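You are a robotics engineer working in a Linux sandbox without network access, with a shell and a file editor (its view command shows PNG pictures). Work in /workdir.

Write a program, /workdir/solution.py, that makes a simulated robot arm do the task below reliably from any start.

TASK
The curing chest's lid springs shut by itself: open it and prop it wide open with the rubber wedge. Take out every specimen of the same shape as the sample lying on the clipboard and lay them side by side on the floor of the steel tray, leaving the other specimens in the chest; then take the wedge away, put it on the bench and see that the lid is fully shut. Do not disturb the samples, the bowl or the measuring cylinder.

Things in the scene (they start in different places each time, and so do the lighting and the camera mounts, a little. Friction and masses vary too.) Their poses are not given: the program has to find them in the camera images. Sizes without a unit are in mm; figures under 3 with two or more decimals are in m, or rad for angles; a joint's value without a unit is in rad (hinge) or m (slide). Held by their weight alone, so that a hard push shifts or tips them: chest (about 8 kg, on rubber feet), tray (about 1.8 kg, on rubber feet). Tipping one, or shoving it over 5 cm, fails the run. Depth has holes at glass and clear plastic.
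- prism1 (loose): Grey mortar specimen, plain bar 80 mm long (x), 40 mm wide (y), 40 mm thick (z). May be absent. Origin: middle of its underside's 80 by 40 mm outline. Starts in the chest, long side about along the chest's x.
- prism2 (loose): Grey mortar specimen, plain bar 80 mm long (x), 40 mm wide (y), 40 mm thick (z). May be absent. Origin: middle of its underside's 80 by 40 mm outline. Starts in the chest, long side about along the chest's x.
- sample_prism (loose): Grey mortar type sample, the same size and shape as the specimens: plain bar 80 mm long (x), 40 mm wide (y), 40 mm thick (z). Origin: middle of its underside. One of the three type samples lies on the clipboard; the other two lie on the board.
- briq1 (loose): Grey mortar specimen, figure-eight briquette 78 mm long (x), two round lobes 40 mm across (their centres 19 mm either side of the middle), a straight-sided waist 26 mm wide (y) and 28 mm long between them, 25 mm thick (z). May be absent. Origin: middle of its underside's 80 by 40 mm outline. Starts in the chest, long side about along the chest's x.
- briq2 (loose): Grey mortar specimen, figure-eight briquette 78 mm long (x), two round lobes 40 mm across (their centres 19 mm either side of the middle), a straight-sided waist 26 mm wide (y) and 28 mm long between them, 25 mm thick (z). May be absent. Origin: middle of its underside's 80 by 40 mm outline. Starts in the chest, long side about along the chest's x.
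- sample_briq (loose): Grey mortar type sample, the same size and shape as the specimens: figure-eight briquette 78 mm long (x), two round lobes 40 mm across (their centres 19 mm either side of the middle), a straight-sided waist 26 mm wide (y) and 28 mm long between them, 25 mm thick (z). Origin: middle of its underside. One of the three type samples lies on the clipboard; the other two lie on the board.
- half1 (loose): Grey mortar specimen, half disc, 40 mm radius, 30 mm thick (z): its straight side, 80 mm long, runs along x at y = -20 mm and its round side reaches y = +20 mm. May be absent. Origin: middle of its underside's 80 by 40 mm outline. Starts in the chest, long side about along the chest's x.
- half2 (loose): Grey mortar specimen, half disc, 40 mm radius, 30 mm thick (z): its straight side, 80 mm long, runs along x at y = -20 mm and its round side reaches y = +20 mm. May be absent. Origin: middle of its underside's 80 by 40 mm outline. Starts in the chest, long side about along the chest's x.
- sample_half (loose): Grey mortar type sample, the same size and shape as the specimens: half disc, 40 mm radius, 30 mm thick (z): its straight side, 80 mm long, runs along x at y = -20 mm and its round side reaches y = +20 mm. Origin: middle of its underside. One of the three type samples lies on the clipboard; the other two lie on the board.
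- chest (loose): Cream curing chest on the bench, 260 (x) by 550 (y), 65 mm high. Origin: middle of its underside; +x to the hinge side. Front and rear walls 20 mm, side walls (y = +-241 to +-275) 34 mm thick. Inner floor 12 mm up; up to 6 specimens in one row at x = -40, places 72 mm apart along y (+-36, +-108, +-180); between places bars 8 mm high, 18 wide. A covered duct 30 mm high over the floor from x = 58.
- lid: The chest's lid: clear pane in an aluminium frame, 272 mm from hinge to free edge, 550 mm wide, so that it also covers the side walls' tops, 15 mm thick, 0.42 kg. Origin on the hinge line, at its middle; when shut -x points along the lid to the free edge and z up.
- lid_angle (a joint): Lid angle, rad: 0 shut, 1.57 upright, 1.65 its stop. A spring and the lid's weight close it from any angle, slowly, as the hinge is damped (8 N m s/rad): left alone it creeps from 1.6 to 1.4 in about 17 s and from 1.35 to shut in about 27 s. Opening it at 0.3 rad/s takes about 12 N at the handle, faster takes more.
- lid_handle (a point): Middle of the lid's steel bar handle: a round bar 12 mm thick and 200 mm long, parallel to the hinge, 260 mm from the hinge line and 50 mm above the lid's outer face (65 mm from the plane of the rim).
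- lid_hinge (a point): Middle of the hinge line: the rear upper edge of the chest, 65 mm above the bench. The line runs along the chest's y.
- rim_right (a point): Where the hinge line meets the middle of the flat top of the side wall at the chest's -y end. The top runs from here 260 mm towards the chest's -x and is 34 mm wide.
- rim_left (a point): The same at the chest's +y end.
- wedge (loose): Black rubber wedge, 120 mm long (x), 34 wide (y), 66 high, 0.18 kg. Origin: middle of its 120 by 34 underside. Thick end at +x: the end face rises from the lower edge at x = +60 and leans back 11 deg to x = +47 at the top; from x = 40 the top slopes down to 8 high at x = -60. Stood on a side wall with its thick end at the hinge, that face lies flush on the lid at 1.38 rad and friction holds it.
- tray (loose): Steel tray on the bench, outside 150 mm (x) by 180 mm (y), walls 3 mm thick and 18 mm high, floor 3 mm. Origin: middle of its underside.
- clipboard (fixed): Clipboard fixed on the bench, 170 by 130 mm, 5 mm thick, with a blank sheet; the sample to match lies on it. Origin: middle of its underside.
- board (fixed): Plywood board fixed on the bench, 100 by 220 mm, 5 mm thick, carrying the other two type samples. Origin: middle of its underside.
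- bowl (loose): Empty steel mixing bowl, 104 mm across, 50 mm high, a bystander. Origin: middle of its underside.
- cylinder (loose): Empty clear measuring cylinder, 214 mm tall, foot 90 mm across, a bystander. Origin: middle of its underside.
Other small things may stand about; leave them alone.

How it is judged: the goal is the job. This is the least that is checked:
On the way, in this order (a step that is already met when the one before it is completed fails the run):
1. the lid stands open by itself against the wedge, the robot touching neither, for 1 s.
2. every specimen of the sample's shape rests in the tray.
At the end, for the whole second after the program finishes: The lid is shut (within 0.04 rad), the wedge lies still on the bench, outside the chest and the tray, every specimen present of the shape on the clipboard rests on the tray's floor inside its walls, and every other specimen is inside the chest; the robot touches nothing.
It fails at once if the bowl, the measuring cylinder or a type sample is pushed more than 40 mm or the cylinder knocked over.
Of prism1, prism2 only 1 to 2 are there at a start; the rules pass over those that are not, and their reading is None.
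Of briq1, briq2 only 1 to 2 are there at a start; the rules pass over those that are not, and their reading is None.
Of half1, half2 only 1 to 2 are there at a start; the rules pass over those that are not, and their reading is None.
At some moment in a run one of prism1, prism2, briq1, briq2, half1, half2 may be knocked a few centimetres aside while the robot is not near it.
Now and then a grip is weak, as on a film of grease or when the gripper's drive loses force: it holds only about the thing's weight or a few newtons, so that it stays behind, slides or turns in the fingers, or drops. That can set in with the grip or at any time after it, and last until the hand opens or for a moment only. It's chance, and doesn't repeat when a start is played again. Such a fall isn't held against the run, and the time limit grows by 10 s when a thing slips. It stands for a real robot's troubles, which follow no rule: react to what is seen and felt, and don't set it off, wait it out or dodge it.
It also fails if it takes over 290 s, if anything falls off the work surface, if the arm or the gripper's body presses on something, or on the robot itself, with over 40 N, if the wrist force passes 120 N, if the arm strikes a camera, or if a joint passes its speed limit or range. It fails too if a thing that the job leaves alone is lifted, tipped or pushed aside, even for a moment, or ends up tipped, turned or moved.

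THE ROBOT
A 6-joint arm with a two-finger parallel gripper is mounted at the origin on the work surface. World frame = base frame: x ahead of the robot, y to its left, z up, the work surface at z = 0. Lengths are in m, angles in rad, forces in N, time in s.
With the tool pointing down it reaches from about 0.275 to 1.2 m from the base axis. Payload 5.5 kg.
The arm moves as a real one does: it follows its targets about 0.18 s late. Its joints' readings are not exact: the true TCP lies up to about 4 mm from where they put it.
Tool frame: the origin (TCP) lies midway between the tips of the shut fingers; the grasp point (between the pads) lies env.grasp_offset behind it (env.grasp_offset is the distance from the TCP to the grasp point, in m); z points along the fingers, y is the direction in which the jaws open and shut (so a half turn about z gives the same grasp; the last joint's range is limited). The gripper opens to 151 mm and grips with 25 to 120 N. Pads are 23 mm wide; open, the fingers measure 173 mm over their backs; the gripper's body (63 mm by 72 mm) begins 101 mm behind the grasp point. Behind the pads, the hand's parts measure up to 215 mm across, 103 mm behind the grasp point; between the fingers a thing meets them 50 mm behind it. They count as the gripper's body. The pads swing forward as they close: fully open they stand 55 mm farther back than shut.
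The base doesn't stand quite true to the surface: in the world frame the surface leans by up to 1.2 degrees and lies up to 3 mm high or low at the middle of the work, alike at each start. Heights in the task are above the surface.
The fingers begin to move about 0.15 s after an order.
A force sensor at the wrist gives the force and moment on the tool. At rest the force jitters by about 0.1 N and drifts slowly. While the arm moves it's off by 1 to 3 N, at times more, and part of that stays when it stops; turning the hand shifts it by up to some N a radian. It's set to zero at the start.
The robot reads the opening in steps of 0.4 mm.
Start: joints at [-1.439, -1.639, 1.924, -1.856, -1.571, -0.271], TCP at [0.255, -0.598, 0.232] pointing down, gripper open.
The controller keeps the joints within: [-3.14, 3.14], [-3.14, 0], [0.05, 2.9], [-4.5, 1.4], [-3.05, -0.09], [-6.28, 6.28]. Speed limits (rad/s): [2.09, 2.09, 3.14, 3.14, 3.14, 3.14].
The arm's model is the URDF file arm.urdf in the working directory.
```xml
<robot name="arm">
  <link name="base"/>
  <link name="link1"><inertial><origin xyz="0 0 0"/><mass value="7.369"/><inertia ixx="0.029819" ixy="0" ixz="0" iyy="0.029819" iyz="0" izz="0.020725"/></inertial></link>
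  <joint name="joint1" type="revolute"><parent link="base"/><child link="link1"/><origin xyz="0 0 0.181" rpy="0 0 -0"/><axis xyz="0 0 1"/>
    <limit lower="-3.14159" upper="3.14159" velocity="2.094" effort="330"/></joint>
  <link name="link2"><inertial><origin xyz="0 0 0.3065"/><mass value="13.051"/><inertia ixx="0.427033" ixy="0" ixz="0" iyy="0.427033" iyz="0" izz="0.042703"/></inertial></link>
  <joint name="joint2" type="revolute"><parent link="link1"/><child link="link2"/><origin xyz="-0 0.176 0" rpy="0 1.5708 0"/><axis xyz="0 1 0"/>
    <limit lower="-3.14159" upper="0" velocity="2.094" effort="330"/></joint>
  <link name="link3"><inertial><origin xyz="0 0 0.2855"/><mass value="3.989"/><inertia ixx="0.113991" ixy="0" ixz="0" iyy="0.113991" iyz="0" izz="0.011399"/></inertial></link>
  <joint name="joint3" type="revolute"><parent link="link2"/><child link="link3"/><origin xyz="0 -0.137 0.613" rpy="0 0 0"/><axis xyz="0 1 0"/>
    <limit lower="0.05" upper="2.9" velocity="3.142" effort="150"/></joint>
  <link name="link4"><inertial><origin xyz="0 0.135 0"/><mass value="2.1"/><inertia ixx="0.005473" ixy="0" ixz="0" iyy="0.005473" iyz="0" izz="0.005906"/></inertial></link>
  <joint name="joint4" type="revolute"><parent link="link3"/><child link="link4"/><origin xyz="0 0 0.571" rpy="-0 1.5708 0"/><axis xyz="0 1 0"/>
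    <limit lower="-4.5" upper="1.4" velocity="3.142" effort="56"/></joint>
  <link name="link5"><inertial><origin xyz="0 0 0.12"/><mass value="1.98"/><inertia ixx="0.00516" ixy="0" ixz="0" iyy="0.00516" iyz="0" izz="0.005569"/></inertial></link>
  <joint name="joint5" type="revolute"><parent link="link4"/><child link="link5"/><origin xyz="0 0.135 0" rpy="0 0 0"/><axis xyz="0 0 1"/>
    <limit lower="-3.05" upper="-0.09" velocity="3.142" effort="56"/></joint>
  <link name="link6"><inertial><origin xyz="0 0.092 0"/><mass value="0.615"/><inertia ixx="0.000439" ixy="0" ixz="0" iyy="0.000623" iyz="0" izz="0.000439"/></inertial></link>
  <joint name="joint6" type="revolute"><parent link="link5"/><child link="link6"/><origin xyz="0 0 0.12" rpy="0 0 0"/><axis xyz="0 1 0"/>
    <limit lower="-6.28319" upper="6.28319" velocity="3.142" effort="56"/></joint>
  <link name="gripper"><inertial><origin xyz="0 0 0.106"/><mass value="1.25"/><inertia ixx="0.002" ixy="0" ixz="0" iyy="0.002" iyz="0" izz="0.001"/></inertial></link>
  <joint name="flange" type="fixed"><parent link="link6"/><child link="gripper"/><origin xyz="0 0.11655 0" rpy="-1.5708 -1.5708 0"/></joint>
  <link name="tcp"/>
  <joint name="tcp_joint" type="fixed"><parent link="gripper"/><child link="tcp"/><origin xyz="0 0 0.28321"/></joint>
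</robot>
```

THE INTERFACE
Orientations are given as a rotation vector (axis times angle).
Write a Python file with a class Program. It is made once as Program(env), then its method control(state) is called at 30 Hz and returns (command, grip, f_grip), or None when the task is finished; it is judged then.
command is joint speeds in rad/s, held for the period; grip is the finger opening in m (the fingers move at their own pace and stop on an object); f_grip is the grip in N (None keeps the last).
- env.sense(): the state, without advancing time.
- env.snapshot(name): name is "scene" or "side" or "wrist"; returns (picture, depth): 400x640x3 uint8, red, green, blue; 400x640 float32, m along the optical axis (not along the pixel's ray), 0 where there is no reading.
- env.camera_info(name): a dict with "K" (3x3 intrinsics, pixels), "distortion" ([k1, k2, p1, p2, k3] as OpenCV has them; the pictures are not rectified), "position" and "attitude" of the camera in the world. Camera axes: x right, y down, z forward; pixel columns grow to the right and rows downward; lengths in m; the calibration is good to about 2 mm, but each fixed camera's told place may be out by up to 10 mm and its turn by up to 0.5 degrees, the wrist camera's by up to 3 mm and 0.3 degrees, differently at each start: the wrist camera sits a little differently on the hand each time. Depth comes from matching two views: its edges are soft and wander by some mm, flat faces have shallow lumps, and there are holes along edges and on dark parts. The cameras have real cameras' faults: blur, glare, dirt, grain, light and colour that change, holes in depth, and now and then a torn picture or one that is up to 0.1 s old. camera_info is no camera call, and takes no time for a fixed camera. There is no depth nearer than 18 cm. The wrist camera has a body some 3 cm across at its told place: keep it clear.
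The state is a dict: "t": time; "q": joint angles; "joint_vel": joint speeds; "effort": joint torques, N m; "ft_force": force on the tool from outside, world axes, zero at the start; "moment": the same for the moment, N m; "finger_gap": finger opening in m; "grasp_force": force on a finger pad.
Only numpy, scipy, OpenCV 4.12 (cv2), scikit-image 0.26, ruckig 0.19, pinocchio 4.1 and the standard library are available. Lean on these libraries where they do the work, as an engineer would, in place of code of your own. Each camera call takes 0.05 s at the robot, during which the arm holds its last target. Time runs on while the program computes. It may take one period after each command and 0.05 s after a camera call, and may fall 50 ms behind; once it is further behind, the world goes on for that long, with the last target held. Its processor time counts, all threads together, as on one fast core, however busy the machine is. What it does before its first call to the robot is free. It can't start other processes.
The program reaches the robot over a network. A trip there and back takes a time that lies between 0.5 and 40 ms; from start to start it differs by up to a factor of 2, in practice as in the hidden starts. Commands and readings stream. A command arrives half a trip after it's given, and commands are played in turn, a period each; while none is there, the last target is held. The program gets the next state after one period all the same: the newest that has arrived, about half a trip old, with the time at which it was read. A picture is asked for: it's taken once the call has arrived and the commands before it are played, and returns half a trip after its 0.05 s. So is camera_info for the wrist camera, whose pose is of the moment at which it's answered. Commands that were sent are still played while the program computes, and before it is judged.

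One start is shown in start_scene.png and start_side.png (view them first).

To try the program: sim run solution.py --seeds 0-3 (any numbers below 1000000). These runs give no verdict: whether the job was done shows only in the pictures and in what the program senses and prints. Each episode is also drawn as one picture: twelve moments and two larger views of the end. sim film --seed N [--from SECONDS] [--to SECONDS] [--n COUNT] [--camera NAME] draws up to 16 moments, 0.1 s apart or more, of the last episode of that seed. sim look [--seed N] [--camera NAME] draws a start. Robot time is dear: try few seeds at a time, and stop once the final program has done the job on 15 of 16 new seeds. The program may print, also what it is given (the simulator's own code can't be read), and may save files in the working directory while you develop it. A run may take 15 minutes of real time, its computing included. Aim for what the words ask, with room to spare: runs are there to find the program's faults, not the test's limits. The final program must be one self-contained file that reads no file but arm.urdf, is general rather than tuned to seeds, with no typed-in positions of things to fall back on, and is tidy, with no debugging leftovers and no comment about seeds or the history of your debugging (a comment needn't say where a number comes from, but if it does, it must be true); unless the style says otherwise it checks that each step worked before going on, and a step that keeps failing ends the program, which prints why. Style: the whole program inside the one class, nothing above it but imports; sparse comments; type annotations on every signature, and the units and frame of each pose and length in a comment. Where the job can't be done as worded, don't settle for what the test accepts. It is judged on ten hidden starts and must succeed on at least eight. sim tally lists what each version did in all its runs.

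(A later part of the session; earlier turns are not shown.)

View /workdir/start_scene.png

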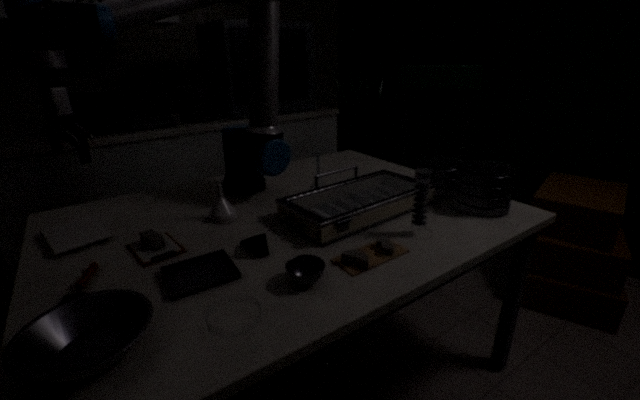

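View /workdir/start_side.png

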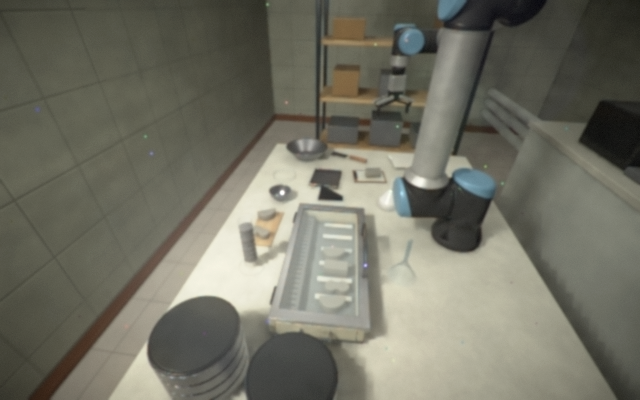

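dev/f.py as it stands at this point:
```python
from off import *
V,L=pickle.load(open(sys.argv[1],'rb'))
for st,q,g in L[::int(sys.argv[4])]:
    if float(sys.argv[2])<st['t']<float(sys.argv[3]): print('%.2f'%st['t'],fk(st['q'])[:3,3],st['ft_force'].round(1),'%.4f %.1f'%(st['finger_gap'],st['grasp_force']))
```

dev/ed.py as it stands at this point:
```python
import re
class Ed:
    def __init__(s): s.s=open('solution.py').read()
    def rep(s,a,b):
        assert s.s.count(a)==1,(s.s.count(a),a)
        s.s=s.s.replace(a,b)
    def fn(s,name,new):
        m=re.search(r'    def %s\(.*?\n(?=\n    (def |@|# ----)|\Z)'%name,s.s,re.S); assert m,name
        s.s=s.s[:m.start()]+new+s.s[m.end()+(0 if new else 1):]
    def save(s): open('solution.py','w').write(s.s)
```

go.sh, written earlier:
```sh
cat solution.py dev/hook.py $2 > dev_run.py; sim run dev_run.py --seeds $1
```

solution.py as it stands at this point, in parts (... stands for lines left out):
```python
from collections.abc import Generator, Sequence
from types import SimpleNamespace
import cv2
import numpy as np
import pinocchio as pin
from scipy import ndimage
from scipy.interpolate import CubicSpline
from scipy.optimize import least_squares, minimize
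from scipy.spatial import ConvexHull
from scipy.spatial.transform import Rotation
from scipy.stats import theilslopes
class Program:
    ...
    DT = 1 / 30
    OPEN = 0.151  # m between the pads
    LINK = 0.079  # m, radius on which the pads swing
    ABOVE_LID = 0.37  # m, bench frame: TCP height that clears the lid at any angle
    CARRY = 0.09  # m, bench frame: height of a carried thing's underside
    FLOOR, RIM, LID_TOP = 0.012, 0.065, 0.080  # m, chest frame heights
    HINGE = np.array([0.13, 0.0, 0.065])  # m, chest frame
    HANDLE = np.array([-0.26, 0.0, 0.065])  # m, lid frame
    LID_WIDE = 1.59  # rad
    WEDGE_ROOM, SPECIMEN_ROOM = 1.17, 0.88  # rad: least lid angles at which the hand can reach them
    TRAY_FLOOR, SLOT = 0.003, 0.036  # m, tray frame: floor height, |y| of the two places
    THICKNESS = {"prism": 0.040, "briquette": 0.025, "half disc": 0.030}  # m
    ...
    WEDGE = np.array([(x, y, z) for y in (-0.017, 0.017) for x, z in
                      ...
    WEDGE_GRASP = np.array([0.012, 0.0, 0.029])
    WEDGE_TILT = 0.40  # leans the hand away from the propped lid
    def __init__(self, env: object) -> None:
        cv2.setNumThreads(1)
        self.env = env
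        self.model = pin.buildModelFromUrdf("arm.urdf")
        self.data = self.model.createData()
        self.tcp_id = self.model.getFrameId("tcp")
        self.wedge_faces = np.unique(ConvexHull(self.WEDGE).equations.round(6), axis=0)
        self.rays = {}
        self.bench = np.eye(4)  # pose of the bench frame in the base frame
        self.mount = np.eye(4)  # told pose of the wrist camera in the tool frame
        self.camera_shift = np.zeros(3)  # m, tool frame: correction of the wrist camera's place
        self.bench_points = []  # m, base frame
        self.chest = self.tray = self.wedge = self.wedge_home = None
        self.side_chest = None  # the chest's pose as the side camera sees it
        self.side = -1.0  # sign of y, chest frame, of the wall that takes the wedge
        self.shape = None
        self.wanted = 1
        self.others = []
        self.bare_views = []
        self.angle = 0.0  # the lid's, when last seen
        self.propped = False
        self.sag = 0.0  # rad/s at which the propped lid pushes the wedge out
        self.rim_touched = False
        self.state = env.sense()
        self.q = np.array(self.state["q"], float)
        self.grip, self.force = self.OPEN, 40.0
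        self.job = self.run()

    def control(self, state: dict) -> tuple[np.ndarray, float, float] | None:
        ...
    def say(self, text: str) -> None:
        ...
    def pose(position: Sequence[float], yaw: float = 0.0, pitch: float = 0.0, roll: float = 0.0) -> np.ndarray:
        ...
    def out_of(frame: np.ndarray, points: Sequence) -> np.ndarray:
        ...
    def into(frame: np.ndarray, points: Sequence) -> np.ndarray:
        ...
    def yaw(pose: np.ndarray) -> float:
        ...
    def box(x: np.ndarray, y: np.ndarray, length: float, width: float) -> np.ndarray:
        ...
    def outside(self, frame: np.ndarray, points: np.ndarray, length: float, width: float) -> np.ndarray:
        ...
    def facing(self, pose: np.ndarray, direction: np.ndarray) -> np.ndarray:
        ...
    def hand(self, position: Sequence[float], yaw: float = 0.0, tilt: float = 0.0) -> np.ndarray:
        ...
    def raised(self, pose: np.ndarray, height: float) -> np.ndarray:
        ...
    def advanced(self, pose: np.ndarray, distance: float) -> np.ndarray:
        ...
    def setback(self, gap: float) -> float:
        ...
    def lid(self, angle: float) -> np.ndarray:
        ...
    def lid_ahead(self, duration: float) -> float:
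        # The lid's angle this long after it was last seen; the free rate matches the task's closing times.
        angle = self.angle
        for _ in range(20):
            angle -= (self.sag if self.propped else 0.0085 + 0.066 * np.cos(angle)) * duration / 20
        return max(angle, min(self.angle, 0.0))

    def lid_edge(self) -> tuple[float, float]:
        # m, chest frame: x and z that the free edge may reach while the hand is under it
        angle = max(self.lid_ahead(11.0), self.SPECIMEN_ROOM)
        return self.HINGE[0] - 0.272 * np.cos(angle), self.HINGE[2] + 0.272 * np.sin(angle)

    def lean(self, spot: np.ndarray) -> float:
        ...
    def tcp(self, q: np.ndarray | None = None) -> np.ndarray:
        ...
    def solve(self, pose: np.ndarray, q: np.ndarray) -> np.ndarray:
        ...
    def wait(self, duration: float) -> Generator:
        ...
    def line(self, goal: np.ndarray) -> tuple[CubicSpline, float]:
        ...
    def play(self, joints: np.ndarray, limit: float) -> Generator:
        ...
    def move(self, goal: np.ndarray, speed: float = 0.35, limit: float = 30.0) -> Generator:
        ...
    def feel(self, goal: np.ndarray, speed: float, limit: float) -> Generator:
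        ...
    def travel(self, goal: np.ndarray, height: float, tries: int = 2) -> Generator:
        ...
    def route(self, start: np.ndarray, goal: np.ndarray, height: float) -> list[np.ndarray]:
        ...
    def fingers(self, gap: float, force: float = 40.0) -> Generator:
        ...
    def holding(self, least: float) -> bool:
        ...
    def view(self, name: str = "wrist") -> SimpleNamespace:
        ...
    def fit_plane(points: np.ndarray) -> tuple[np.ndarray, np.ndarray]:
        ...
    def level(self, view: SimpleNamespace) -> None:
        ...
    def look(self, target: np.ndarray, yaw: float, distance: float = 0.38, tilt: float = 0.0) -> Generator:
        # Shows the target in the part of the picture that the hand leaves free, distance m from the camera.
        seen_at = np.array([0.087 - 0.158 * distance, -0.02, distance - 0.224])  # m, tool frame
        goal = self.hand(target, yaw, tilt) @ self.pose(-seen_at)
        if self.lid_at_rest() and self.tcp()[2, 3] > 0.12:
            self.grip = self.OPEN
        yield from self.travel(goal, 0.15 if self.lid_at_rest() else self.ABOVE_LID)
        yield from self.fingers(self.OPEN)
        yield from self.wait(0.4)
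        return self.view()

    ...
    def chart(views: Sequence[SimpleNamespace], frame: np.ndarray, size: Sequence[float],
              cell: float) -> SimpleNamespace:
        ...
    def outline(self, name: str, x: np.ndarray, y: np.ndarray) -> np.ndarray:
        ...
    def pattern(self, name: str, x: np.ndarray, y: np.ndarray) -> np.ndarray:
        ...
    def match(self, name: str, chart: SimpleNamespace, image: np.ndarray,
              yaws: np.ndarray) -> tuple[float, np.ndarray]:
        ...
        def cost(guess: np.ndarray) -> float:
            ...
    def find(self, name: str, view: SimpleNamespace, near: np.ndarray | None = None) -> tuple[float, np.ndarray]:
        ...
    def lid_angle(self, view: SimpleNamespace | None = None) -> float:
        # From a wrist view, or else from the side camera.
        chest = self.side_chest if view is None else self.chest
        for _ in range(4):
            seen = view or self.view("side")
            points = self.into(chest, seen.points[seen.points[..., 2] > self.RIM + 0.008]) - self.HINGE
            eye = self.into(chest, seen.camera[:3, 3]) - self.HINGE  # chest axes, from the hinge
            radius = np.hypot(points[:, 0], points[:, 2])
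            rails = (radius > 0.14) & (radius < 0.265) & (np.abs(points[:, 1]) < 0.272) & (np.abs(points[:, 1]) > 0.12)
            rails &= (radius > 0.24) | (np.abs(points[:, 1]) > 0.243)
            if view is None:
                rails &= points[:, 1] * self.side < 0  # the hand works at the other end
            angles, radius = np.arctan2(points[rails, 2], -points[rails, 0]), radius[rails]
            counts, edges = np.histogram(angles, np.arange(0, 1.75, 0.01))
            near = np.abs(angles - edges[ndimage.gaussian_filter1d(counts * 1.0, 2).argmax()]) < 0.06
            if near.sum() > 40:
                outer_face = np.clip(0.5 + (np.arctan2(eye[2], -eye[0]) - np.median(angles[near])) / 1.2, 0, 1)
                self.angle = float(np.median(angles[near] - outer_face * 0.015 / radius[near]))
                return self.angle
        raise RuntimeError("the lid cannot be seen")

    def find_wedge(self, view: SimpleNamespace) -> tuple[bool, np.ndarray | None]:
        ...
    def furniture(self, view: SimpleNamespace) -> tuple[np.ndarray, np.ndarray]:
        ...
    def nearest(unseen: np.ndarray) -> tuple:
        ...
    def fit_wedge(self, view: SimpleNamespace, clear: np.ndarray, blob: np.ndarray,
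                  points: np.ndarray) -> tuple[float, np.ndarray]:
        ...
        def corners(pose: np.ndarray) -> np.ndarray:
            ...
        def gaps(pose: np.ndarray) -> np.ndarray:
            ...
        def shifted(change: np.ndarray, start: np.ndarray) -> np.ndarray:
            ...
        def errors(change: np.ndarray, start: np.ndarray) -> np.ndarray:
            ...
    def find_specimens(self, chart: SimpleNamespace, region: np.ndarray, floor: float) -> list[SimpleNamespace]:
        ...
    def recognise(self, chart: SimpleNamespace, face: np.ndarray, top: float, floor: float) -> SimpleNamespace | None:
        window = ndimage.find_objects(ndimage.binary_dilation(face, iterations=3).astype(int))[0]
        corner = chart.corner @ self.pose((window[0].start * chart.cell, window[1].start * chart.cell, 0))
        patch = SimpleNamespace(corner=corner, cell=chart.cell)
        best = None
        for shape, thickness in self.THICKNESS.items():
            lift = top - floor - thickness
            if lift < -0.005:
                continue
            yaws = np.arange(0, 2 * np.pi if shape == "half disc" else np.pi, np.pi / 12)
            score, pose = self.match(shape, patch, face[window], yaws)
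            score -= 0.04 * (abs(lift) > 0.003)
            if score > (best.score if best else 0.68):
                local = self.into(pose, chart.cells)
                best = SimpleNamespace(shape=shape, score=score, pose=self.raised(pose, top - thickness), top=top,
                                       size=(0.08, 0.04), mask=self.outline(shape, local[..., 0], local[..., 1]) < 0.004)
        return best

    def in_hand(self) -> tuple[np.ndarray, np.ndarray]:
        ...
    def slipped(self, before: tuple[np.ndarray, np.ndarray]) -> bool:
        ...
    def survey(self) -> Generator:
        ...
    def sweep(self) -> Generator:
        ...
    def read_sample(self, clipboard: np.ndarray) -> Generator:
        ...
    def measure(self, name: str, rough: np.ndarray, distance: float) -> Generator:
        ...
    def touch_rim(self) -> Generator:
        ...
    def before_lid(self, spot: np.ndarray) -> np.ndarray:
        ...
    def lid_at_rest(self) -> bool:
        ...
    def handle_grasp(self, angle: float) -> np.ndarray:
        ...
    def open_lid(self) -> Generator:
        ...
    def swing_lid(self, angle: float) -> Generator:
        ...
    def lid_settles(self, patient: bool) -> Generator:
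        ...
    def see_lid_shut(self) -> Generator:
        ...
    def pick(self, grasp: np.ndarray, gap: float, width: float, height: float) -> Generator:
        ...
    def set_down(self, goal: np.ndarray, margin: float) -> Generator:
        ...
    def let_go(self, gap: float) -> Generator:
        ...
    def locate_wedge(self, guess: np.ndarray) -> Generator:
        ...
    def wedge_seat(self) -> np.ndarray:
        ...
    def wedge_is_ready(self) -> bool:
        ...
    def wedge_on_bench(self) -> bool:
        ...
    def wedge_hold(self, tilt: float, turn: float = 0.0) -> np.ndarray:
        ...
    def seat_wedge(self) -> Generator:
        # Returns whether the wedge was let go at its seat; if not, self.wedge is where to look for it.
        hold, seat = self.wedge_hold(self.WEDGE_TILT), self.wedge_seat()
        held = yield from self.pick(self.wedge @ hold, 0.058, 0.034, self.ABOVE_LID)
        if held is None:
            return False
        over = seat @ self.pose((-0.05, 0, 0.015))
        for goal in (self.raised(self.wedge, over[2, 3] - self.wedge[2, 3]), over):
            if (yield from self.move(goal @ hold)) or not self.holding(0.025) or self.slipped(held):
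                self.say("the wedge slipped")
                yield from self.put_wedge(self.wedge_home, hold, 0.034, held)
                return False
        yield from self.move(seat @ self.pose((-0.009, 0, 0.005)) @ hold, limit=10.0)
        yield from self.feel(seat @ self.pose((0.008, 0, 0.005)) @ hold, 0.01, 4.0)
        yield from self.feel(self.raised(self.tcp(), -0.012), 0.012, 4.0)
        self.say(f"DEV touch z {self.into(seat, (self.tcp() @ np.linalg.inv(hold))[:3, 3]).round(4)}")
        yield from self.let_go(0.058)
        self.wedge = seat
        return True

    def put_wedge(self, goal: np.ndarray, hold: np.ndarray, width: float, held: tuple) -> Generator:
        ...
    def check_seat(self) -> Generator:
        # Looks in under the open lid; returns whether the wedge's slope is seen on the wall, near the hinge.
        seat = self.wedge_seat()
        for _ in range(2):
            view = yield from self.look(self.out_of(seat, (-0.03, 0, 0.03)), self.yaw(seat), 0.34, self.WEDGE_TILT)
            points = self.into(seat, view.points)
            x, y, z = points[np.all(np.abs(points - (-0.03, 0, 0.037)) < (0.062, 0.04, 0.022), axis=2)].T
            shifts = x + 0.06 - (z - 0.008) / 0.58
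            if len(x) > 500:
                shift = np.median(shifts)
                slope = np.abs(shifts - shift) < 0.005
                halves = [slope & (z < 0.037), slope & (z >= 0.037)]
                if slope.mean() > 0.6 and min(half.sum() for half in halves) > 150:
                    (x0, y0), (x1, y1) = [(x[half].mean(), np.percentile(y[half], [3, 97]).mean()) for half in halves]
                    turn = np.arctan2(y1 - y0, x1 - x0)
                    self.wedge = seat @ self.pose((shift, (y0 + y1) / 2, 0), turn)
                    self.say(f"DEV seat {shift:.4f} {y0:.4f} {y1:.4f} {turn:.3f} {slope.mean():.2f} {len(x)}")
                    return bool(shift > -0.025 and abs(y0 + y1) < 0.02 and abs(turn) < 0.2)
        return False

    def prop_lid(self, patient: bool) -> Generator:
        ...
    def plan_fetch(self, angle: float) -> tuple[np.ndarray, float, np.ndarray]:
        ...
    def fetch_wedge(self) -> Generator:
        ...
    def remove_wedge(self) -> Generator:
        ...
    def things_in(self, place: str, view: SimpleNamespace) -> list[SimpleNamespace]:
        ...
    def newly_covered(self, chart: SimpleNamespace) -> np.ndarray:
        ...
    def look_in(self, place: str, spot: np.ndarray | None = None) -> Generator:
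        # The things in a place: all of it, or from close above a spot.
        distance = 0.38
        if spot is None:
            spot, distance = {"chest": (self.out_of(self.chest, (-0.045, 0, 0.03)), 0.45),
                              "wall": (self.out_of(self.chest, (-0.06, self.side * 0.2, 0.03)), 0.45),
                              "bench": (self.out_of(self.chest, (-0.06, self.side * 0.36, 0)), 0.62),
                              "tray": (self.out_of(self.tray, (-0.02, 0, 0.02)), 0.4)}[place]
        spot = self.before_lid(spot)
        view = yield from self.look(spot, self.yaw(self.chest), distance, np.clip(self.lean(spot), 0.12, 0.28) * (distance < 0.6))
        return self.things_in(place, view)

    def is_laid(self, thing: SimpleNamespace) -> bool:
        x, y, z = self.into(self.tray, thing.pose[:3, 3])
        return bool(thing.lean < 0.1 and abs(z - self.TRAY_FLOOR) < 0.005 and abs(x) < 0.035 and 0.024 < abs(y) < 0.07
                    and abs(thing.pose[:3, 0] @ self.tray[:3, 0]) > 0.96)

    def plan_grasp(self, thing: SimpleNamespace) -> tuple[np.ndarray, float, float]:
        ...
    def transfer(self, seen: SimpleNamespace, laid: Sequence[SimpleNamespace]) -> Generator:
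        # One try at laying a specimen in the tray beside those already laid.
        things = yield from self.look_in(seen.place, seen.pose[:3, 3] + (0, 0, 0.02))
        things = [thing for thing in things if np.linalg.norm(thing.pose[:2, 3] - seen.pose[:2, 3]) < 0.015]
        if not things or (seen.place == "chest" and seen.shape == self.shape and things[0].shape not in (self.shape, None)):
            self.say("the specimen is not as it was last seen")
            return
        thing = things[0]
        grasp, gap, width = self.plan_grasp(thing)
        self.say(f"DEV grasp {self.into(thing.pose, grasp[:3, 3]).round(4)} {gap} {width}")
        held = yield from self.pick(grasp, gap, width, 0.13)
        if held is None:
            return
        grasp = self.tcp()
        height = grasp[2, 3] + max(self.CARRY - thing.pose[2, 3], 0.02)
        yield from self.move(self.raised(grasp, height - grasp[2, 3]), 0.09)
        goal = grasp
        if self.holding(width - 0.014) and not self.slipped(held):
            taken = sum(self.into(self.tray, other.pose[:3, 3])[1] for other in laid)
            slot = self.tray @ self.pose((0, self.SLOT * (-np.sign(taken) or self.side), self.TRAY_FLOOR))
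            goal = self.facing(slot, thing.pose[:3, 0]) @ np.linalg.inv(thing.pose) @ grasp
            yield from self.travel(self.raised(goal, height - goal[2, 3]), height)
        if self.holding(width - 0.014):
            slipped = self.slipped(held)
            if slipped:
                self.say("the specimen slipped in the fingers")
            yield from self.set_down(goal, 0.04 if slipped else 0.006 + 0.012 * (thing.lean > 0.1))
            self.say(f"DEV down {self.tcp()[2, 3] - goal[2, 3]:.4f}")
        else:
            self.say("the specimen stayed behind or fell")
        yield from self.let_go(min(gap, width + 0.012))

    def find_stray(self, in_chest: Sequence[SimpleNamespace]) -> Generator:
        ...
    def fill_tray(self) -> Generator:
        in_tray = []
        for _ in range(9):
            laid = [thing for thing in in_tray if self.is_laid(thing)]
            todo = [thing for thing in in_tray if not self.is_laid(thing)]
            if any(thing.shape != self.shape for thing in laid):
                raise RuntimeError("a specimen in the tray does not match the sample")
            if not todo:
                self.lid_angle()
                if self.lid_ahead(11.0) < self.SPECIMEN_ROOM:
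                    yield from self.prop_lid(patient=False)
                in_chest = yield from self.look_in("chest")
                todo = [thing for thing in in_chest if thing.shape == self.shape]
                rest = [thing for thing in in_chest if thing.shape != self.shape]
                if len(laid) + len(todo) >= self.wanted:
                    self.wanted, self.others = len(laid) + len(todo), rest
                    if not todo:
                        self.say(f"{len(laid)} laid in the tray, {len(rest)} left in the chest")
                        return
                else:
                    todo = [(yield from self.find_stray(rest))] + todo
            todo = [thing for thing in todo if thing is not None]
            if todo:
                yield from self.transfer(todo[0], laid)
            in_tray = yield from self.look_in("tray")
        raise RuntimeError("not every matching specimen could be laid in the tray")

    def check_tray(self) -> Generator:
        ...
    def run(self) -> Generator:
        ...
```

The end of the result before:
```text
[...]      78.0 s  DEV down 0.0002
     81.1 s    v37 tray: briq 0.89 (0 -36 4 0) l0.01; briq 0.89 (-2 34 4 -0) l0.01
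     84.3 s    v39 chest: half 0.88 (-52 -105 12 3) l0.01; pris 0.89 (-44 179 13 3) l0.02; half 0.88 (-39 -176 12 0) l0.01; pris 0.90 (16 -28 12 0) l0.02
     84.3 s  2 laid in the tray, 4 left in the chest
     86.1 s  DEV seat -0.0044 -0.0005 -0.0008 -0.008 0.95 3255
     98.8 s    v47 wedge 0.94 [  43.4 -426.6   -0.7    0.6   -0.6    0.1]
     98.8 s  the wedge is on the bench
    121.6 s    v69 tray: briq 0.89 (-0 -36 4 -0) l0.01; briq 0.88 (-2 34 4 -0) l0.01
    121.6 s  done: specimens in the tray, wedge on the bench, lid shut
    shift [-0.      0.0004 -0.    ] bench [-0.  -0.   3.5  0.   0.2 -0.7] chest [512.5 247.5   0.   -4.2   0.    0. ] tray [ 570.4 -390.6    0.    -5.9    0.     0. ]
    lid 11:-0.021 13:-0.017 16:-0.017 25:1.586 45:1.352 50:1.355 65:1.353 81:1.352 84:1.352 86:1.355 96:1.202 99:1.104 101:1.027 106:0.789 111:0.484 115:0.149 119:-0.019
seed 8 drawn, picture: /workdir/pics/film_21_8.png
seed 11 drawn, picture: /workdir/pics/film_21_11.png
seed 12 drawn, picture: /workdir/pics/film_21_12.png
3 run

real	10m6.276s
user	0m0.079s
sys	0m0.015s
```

```bash
cd /workdir; python3 dev/f.py data/re468d8/log.pkl 77.5 88.5 9; cat > dev/e8.py <<'E'
from ed import *
e=Ed()
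e.rep("        self.angle = 0.0  # the lid's, when last seen\n","        self.angle = self.angle_time = 0.0  # the lid's angle when last seen, and when that was\n")
e.rep("                return self.angle\n","                self.angle_time = self.state[\"t\"]\n                return self.angle\n")
e.rep("""        # The lid's angle this long after it was last seen; the free rate matches the task's closing times.
        angle = self.angle
""","""        # The lid's angle this long from now; the free rate roughly matches the task's closing times.
        angle = self.angle
        duration += self.state["t"] - self.angle_time
""")
e.rep("        angle = max(self.lid_ahead(11.0),","        angle = max(self.lid_ahead(7.0),")
e.fn('lid_at_rest','''    def lid_keeps_clear(self) -> bool:
        return self.propped or self.angle < 0.1 or self.lid_ahead(5.0) > 1.3
''')
e.s=e.s.replace("lid_at_rest","lid_keeps_clear")
e.rep("0.058, 0.034, self.ABOVE_LID)","0.058, 0.034, 0.14)")
e.rep("shift > -0.025","shift > -0.04")
e.rep("(-0.045, 0, 0.03)","(-0.035, 0, 0.03)")
e.rep("best.score if best else 0.68","best.score if best else 0.75")
e.rep("""                in_chest = yield from self.look_in("chest")
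""","""                in_chest = yield from self.take_stock()
""")
e.rep("""        things = yield from self.look_in(seen.place, seen.pose[:3, 3] + (0, 0, 0.02))
        things = [thing for thing in things if np.linalg.norm(thing.pose[:2, 3] - seen.pose[:2, 3]) < 0.015]
        if not things or (seen.place == "chest" and seen.shape == self.shape and things[0].shape not in (self.shape, None)):
            self.say("the specimen is not as it was last seen")
            return
        thing = things[0]
""","""        thing = yield from self.look_closer(seen)
        if thing is None or (seen.place == "chest" and thing.shape not in (self.shape, None) and thing.lean < 0.1):
            self.say("the specimen is not as it was last seen")
            return
""")
e.rep("""    def is_laid(""","""    def look_closer(self, seen: SimpleNamespace) -> Generator:
        things = yield from self.look_in(seen.place, seen.pose[:3, 3] + (0, 0, 0.02))
        return next((thing for thing in things if np.linalg.norm(thing.pose[:2, 3] - seen.pose[:2, 3]) < 0.02), None)

    def take_stock(self) -> Generator:
        things = yield from self.look_in("chest")
        for k, thing in enumerate(things):
            if thing.score < 0.81:
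                things[k] = (yield from self.look_closer(thing)) or thing
        return things

    def is_laid(""")
e.save()
E
python3 dev/e8.py
cat > dev/fault.py <<'E'

Base2=Program
class Program(Base2):
    def __init__(s,env):
        s.ctx=None; s.until=-1; s.plan=None; super().__init__(env)
    def tag(s,n,g):
        s.ctx=n; r=yield from g; s.ctx=None; return r
    def swing_lid(s,a): return s.tag('lid',super().swing_lid(a))
    def seat_wedge(s): return s.tag('seat',super().seat_wedge())
    def transfer(s,*a): return s.tag('spec',super().transfer(*a))
    def remove_wedge(s): return s.tag('rem',super().remove_wedge())
    def control(s,st):
        r=super().control(st)
        if r is None: return r
        if s.plan is None and s.shape: s.plan=list(PLANS[s.shape])
        if s.plan and s.ctx==s.plan[0][0] and s.grip==0 and st['grasp_force']>20 and st['finger_gap']>.005 and st['t']>s.until+5:
            x,y,z=s.into(s.chest,s.tcp(st['q'])[:3,3]); ty=s.into(s.tray,s.tcp(st['q'])[:3,3])[1]
            if eval(s.plan[0][1]):
                s.say('FAULT %s'%(s.plan.pop(0),)); s.until=st['t']+.4; s.g=st['finger_gap']+.02
        if st['t']<s.until: r=(r[0],s.g,r[2])
        return r
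E
cat > dev/pl1.py <<'E'
PLANS={'briquette':[('lid','z>.22'),('spec','y<-.27'),('spec','z>.09 and y<.08')],
'half disc':[('seat','y>-.385 and z>.07'),('spec','ty<.16')],
'prism':[('spec','y<-.12'),('rem','y<-.27')]}
E
time sh dev/go.sh 12,7,5 "dev/fault.py dev/pl1.py"
```

```text
77.58 [0.4583 0.4356 0.0913] [-0.1  2.9 -0.1] 0.0562 0.0
77.88 [0.4607 0.4358 0.0789] [-0.1  2.5 -0.3] 0.0562 0.0
78.17 [0.4658 0.4359 0.0528] [-0.2  3.3 -0.6] 0.0562 0.0
78.47 [0.4701 0.4359 0.0297] [-0.6  2.9 -0.5] 0.0562 0.0
78.78 [0.4715 0.4359 0.0227] [ 0.1  3.1 -0.6] 0.0554 0.0
79.08 [0.4722 0.4363 0.023 ] [-2.3  2.2  9.8] 0.0368 61.8
79.44 [0.4713 0.4358 0.0257] [ 0.   2.5 -3.1] 0.0368 61.4
79.74 [0.4718 0.4363 0.0594] [ 0.7  3.9 -1.7] 0.0368 61.4
80.16 [0.4721 0.4369 0.0978] [ 0.   3.4 -1.7] 0.0368 61.4
80.46 [0.4722 0.4368 0.0849] [-0.2  2.6 -1.4] 0.0368 61.4
80.76 [0.4715 0.4362 0.0634] [-0.   3.2 -2.2] 0.0368 61.4
81.06 [0.4717 0.4363 0.0615] [ 0.3  3.2 -1.9] 0.0368 61.4
81.36 [0.4716 0.4363 0.0582] [ 0.3  2.8 -1.8] 0.0368 61.4
81.66 [0.4716 0.4362 0.0547] [ 0.1  3.  -1.9] 0.0368 61.4
81.96 [0.4716 0.4362 0.0511] [-0.2  3.  -2. ] 0.0368 61.4
82.26 [0.4716 0.4361 0.0476] [-0.   3.1 -2. ] 0.0368 61.4
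82.56 [0.4715 0.4361 0.044 ] [ 0.1  3.1 -2.1] 0.0368 61.4
82.86 [0.4715 0.436  0.0404] [-0.1  3.  -2.3] 0.0368 61.4
83.16 [0.4715 0.436  0.0368] [-0.3  3.1 -2.1] 0.0368 61.4
83.46 [0.4715 0.436  0.0333] [ 0.   3.1 -1.8] 0.0368 61.4
83.76 [0.4715 0.4359 0.0297] [-0.   3.1 -1.8] 0.0368 61.4
84.06 [0.4714 0.4359 0.0261] [-0.1  3.4 -1.9] 0.0368 61.4
84.36 [0.4718 0.436  0.023 ] [-2.2  2.  10.7] 0.0368 62.7
84.66 [0.4718 0.436  0.0232] [0.6 3.3 1.1] 0.0368 61.6
84.96 [0.4715 0.4359 0.023 ] [ 0.1  3.1 -0.2] 0.0469 0.0
85.26 [0.4699 0.4356 0.0295] [-0.1  2.8 -2.4] 0.0521 0.0
85.56 [0.4603 0.4361 0.084 ] [-0.4  3.2  1.1] 0.0521 0.0
85.86 [0.4564 0.4356 0.1115] [ 0.   3.4 -1.1] 0.0521 0.0
86.16 [0.4569 0.4361 0.144 ] [-0.4  3.2  0.3] 0.0521 0.0
86.46 [0.4567 0.4222 0.1479] [ 0.5  3.7 -0.5] 0.0521 0.0
86.76 [0.4576 0.3592 0.1529] [-0.   5.4 -0.3] 0.0521 0.0
87.06 [0.4594 0.2438 0.1615] [-0.3  2.5  0.5] 0.0521 0.0
87.36 [0.4605 0.107  0.1708] [-0.   2.5 -1.2] 0.0521 0.0
87.66 [ 0.4603 -0.0095  0.1788] [-0.2  1.5 -0. ] 0.0521 0.0
87.96 [ 0.4594 -0.0755  0.1835] [ 0.1  2.  -0.5] 0.0521 0.0
88.26 [ 0.4592 -0.0922  0.1846] [-0.3  3.3 -0.7] 0.0521 0.0
seed 12: ran (172.12 s, 2.77 s of it while the program computed)
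  peaks (forces smoothed over 0.04 s; joint_speed as a share of its limit): {'wrist_N': 31.38, 'joint_speed': 0.61}
  printed:
    data/re0e4d8
      1.8 s    v1 wedge 0.88 [ 520.3 -179.4   -1.5    1.6    0.1    0.7]
      7.2 s  the sample is a briquette
     13.2 s    v10 wedge 0.96 [  41.6 -424.8   -0.     5.2   -0.6   -0.1]
     19.3 s  FAULT ('lid', 'z>.22')
     19.6 s  lost hold of the handle
     39.6 s  DEV touch z [-0.0013  0.0001  0.0021]
     41.7 s  DEV seat -0.0040 -0.0002 -0.0006 -0.011 0.96 2839
     46.0 s  DEV rim -0.0031
     53.8 s  the lid rests on the wedge at 1.35 rad, sinking 0.000 rad/s
     55.5 s    v29 chest: briq 0.87 (-52 111 12 3) l0.01; half 0.88 (-50 -105 12 2) l0.01; pris 0.89 (-44 178 13 3) l0.03; half 0.89 (-38 -178 12 -0) l0.00; briq 0.85 (-36 34 12 -0) l0.02; pris 0.89 (16 -29 12 -1) l0.00
     56.9 s    v30 chest: half 0.86 (-52 -105 13 2) l0.03; briq 0.88 (-52 112 13 0) l0.01; pris 0.90 (-44 180 12 2) l0.01; half 0.85 (-36 -176 12 -7) l0.02; briq 0.88 (-36 36 12 0) l0.01; None 0.00 (3 -30 12 180) l1.00
     56.9 s  DEV grasp [0.     0.     0.0086] 0.056 0.04
     60.8 s  the specimen stayed behind or fell
     64.9 s    v32 tray: 
     68.1 s    v34 chest: half 0.88 (-51 -105 12 5) l0.01; briq 0.87 (-52 111 13 2) l0.01; pris 0.90 (-44 179 13 2) l0.01; half 0.88 (-40 -177 12 2) l0.01; briq 0.87 (-37 35 12 2) l0.01; pris 0.91 (16 -30 12 0) l0.01
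     69.5 s    v35 chest: briq 0.89 (-52 112 13 0) l0.01; half 0.88 (-50 -104 13 -0) l0.03; pris 0.89 (-44 180 13 4) l0.01; half 0.86 (-38 -176 12 -4) l0.01; briq 0.88 (-37 36 12 -0) l0.00; None 0.00 (3 -27 12 180) l1.00
     69.5 s  DEV grasp [0.     0.     0.0086] 0.056 0.04
     74.8 s  FAULT ('spec', 'y<-.27')
     76.2 s  the specimen stayed behind or fell
     78.5 s    v38 tray: 
     81.6 s    v40 chest: half 0.89 (-50 -105 12 2) l0.00; pris 0.89 (-44 179 13 2) l0.01; half 0.87 (-40 -177 12 2) l0.01; briq 0.85 (-36 34 12 0) l0.00; pris 0.90 (16 -30 12 -0) l0.00
     83.1 s    v41 wall: 
     85.1 s    v42 bench: briq 0.84 (-40 -342 -0 11) l0.02
     87.2 s    v43 bench: briq 0.88 (-42 -340 1 7) l0.02
     87.2 s  DEV grasp [0.     0.     0.0082] 0.045 0.04
     91.2 s  FAULT ('spec', 'z>.09 and y<.08')
     92.4 s  the specimen stayed behind or fell
     94.8 s    v46 tray: 
     97.9 s    v48 chest: half 0.88 (-51 -105 12 3) l0.01; pris 0.89 (-44 179 13 2) l0.03; half 0.89 (-38 -178 12 0) l0.02; briq 0.86 (-36 34 12 0) l0.03; pris 0.91 (16 -30 12 -0) l0.00
     99.4 s    v49 wall: 
    101.4 s    v50 bench: briq 0.83 (-45 -346 0 11) l0.02
    103.5 s    v51 bench: briq 0.88 (-46 -344 1 8) l0.01
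    103.5 s  DEV grasp [-0.019 -0.     0.008] 0.056 0.04
    111.0 s  DEV down 0.0013
    114.2 s    v55 tray: briq 0.89 (0 -36 4 0) l0.01
    117.3 s    v57 chest: half 0.89 (-50 -105 12 2) l0.00; pris 0.89 (-44 179 13 3) l0.02; half 0.87 (-38 -178 12 0) l0.02; briq 0.87 (-36 34 12 0) l0.01; pris 0.90 (16 -30 12 0) l0.01
    118.5 s    v58 chest: half 0.88 (-52 -105 12 2) l0.03; pris 0.89 (-44 179 13 3) l0.01; half 0.87 (-40 -176 12 0) l0.02; briq 0.88 (-36 35 13 2) l0.00; pris 0.91 (16 -28 12 0) l0.01
    118.5 s  DEV grasp [0.     0.     0.0082] 0.052000000000000005 0.04
    127.0 s  DEV down 0.0001
    130.1 s    v62 tray: briq 0.88 (0 -36 4 0) l0.02; briq 0.87 (-1 35 4 2) l0.02
    133.2 s    v64 chest: half 0.88 (-52 -105 12 5) l0.02; pris 0.89 (-44 179 13 4) l0.01; half 0.88 (-40 -178 12 0) l0.01; pris 0.91 (16 -30 12 0) l0.00
    133.2 s  2 laid in the tray, 4 left in the chest
    135.0 s  DEV seat -0.0043 -0.0003 -0.0011 -0.021 0.96 2915
    147.8 s    v72 wedge 0.92 [  44.  -426.4   -0.4    1.1   -0.6    0. ]
    147.8 s  the wedge is on the bench
    170.6 s    v94 tray: briq 0.88 (0 -36 4 -0) l0.01; briq 0.88 (-0 34 4 -0) l0.01
    170.6 s  done: specimens in the tray, wedge on the bench, lid shut
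    shift [ 0.      0.0005 -0.    ] bench [-0.  -0.   3.6  0.   0.2 -0.7] chest [512.4 247.6   0.   -4.2   0.    0. ] tray [ 569.5 -390.9    0.    -6.4    0.     0. ]
    lid 11:-0.019 13:-0.019 16:-0.016 21:0.501 22:0.390 30:1.585 47:1.384 50:1.356 54:1.355 65:1.353 79:1.352 95:1.353 114:1.351 130:1.350 133:1.351 135:1.353 145:1.199 148:1.099 148:1.105 153:0.888 158:0.611 162:0.284 168:-0.019
seed 7: ran (230.0 s, 2.08 s of it while the program computed)
  peaks (forces smoothed over 0.04 s; joint_speed as a share of its limit): {'wrist_N': 45.26, 'joint_speed': 0.61}
  printed:
    data/r8e6d6d
      1.8 s    v1 wedge 0.87 [ 509.3 -186.8   -0.2   -4.5   -0.1    0.2]
      7.2 s  the sample is a half disc
     13.1 s    v10 wedge 0.94 [  12.4 -433.5    0.    -0.9   -0.2   -0. ]
     30.2 s  FAULT ('seat', 'y>-.385 and z>.07')
     30.6 s  the wedge slipped
     33.8 s  the wedge is not at its seat
     35.2 s    v19 wedge 0.95 [  13.5 -330.7   16.5    3.6    0.2   90. ]
     36.7 s    v22 wedge 0.90 [  15.5 -329.7   17.     4.6   -0.1   89.9]
     42.4 s  bumped into something near [ 0.523 -0.092 -0.015]
     55.1 s    v28 wedge 0.93 [  14.  -391.2   16.4   -1.5   -0.4   89.2]
     79.0 s  bumped into something near [ 0.519 -0.128 -0.001]
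     88.1 s    v53 wedge 0.95 [  11.2 -393.1   -0.1   -0.    -0.1   -0. ]
    108.5 s  DEV touch z [-0.0032  0.0001  0.0014]
    110.6 s  DEV seat -0.0052 -0.0004 0.0000 0.010 0.95 3769
    114.6 s  DEV rim -0.0011
    151.3 s  the lid rests on the wedge at 1.24 rad, sinking 0.000 rad/s
    153.0 s    v100 chest: briq 0.87 (-72 177 13 5) l0.01; pris 0.90 (-52 35 13 -5) l0.01; half 0.89 (-52 -108 12 0) l0.02; briq 0.88 (-48 -181 12 -2) l0.02; half 0.88 (-44 105 13 -2) l0.00; pris 0.90 (-40 -36 13 3) l0.01
    154.4 s    v101 chest: briq 0.81 (-73 175 13 9) l0.02; pris 0.88 (-53 34 13 -4) l0.01; half 0.89 (-52 -109 13 3) l0.01; briq 0.87 (-49 -182 13 -5) l0.01; half 0.86 (-46 106 12 -0) l0.01; pris 0.89 (-41 -36 13 5) l0.00
    154.4 s  DEV grasp [0.     0.     0.0086] 0.056 0.04
    160.0 s  FAULT ('spec', 'ty<.16')
    160.4 s  the specimen slipped in the fingers
    163.5 s  DEV down 0.0208
    166.8 s    v105 tray: half 0.89 (-20 -23 4 12) l0.02
    167.7 s    v106 tray: half 0.88 (-19 -23 4 11) l0.01
    167.7 s  DEV grasp [0.     0.     0.0073] 0.056 0.04
    174.3 s  DEV down 0.0017
    177.5 s    v110 tray: half 0.90 (0 -36 4 0) l0.00
    180.5 s    v112 chest: briq 0.87 (-72 177 13 6) l0.02; pris 0.89 (-52 35 12 -5) l0.01; briq 0.88 (-48 -181 12 -2) l0.01; half 0.88 (-44 105 12 -2) l0.01; pris 0.89 (-40 -35 13 3) l0.00
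    181.8 s    v113 chest: briq 0.87 (-72 177 13 3) l0.01; pris 0.90 (-52 36 13 -4) l0.02; briq 0.84 (-47 -181 12 -4) l0.02; half 0.89 (-46 106 13 -0) l0.01; pris 0.89 (-39 -34 12 4) l0.01
    181.8 s  DEV grasp [0.     0.     0.0087] 0.056 0.04
    190.5 s  DEV down 0.0001
    193.5 s    v117 tray: half 0.89 (-0 -36 4 0) l0.01; half 0.88 (1 36 4 -4) l0.02
    196.5 s    v119 chest: briq 0.86 (-72 177 13 7) l0.02; pris 0.90 (-52 34 13 -4) l0.01; briq 0.88 (-48 -181 13 -2) l0.03; pris 0.90 (-40 -35 13 3) l0.01
    196.5 s  2 laid in the tray, 4 left in the chest
    198.2 s  DEV seat -0.0136 -0.0007 -0.0007 -0.001 0.95 3795
    211.7 s    v127 wedge 0.93 [  14.6 -434.3   -0.2    0.    -0.5   -0.1]
    211.7 s  the wedge is on the bench
    228.5 s    v143 tray: half 0.90 (-0 -36 4 0) l0.01; half 0.89 (1 36 4 -4) l0.01
    228.5 s  done: specimens in the tray, wedge on the bench, lid shut
    shift [ 0.0024  0.0007 -0.    ] bench [-0.  -0.   4.5  0.   0.3 -0.7] chest [525.3 245.1   0.   -3.2   0.    0. ] tray [ 567.6 -365.3    0.     5.9   -0.     0. ]
    lid 11:-0.019 13:-0.020 15:-0.019 24:1.585 34:1.494 52:1.126 55:1.006 57:0.904 62:0.627 67:0.309 72:-0.015 74:-0.018 85:-0.020 88:-0.018 90:-0.018 99:1.584 116:1.394 119:1.348 123:1.326 128:1.305 133:1.286 138:1.266 143:1.250 147:1.236 151:1.237 177:1.235 194:1.235 197:1.235 198:1.235 209:1.011 212:0.857 215:0.684 220:0.368 224:0.027 226:-0.018
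seed 5: ran (177.46 s, 2.54 s of it while the program computed)
  peaks (forces smoothed over 0.04 s; joint_speed as a share of its limit): {'wrist_N': 31.07, 'joint_speed': 0.61}
  printed:
    data/r80e988
      1.8 s    v1 wedge 0.85 [ 444.9 -178.4   -0.3   -4.6   -0.6   -0.2]
      7.3 s  the sample is a prism
     13.2 s    v10 wedge 0.96 [ -67.1 -419.1    0.    -2.7   -0.3   -0. ]
     34.7 s  DEV touch z [-0.002   0.0001  0.0021]
     36.8 s  DEV seat -0.0032 -0.0001 -0.0002 -0.002 0.96 3190
     40.5 s  DEV rim 0.0017
     82.9 s  the lid rests on the wedge at 1.21 rad, sinking 0.001 rad/s
     84.6 s    v63 chest: pris 0.88 (-41 182 12 4) l0.01; briq 0.88 (-40 36 13 -0) l0.01; half 0.89 (-38 -106 13 0) l0.02; pris 0.88 (-35 107 13 -3) l0.02; half 0.88 (-30 -44 12 -1) l0.02
     86.1 s    v64 chest: pris 0.89 (-41 182 13 4) l0.02; briq 0.87 (-41 37 13 -4) l0.02; half 0.89 (-37 -105 13 -5) l0.02; pris 0.89 (-35 108 13 -5) l0.01; half 0.86 (-31 -42 12 -0) l0.01
     86.1 s  DEV grasp [0.     0.     0.0121] 0.056 0.04
     91.1 s  FAULT ('spec', 'y<-.12')
     92.8 s  the specimen stayed behind or fell
     95.1 s    v67 tray: 
     98.1 s    v69 chest: briq 0.88 (-40 36 13 0) l0.01; half 0.89 (-38 -106 13 -0) l0.02; pris 0.88 (-35 107 12 -4) l0.01; half 0.88 (-30 -44 13 0) l0.02
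     99.5 s    v70 wall: 
    101.5 s    v71 bench: pris 0.88 (-47 -378 0 129) l0.02
    103.5 s    v72 bench: pris 0.89 (-48 -377 1 128) l0.00
    103.5 s  DEV grasp [ 0.02  -0.     0.018] 0.056 0.04
    111.3 s  DEV down 0.0016
    114.4 s    v76 tray: pris 0.90 (-0 -36 4 0) l0.02
    117.4 s    v78 chest: briq 0.88 (-40 36 13 0) l0.02; half 0.88 (-38 -106 13 0) l0.03; pris 0.88 (-35 107 13 -4) l0.01; half 0.88 (-30 -44 12 -0) l0.01
    118.7 s    v79 chest: half 0.86 (-38 -106 12 -0) l0.01; briq 0.88 (-41 37 13 -2) l0.01; pris 0.90 (-35 108 13 -4) l0.01; half 0.87 (-32 -43 13 2) l0.00
    118.7 s  DEV grasp [0.     0.     0.0114] 0.056 0.04
    122.5 s  the specimen stayed behind or fell
    126.5 s    v81 tray: pris 0.90 (0 -36 4 0) l0.01
    129.4 s    v83 chest: briq 0.87 (-40 36 13 -0) l0.01; half 0.89 (-38 -106 13 0) l0.03; pris 0.89 (-36 107 12 -5) l0.02; half 0.89 (-30 -44 12 0) l0.03
    130.8 s    v84 chest: briq 0.88 (-42 36 13 -0) l0.02; half 0.86 (-38 -106 12 0) l0.01; pris 0.90 (-35 108 13 -4) l0.01; half 0.87 (-30 -42 13 0) l0.00
    130.8 s  DEV grasp [0.     0.     0.0114] 0.056 0.04
    139.4 s  DEV down -0.0000
    142.5 s    v88 tray: pris 0.90 (-0 -36 4 0) l0.01; pris 0.90 (-2 36 4 -0) l0.00
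    145.5 s    v90 chest: briq 0.87 (-40 36 13 -0) l0.02; half 0.89 (-38 -106 13 -0) l0.03; half 0.89 (-30 -44 12 -0) l0.01
    145.5 s  2 laid in the tray, 3 left in the chest
    147.1 s  DEV seat -0.0146 -0.0000 -0.0000 -0.001 0.96 3269
    151.6 s  FAULT ('rem', 'y<-.27')
    157.8 s    v97 wedge 0.86 [ -64.7 -318.8   15.8   19.    -0.9   87.5]
    159.2 s    v100 wedge 0.91 [ -63.9 -318.8   17.    18.3   -0.2   90.4]
    159.2 s  the wedge is on the bench
    175.9 s    v116 tray: pris 0.90 (0 -36 4 0) l0.02; pris 0.90 (-2 35 4 2) l0.00
    175.9 s  done: specimens in the tray, wedge on the bench, lid shut
    shift [-0.0008 -0.0008  0.    ] bench [ 0.   0.   4.4  0.   0.3 -0.7] chest [531.3 240.6   0.   -2.5   0.    0. ] tray [ 561.3 -385.3    0.    -7.7    0.     0. ]
    lid 11:-0.011 13:-0.017 16:-0.016 24:1.581 42:1.380 46:1.336 51:1.316 56:1.298 61:1.278 66:1.258 70:1.241 75:1.227 80:1.212 95:1.212 114:1.213 126:1.212 142:1.215 145:1.209 147:1.210 155:1.070 158:0.930 159:0.847 164:0.562 169:0.240 174:-0.018
seed 5 drawn, picture: /workdir/pics/film_24_5.png
seed 7 drawn, picture: /workdir/pics/film_24_7.png
seed 12 drawn, picture: /workdir/pics/film_24_12.png
3 run

real	14m5.048s
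user	0m0.070s
sys	0m0.023s
```

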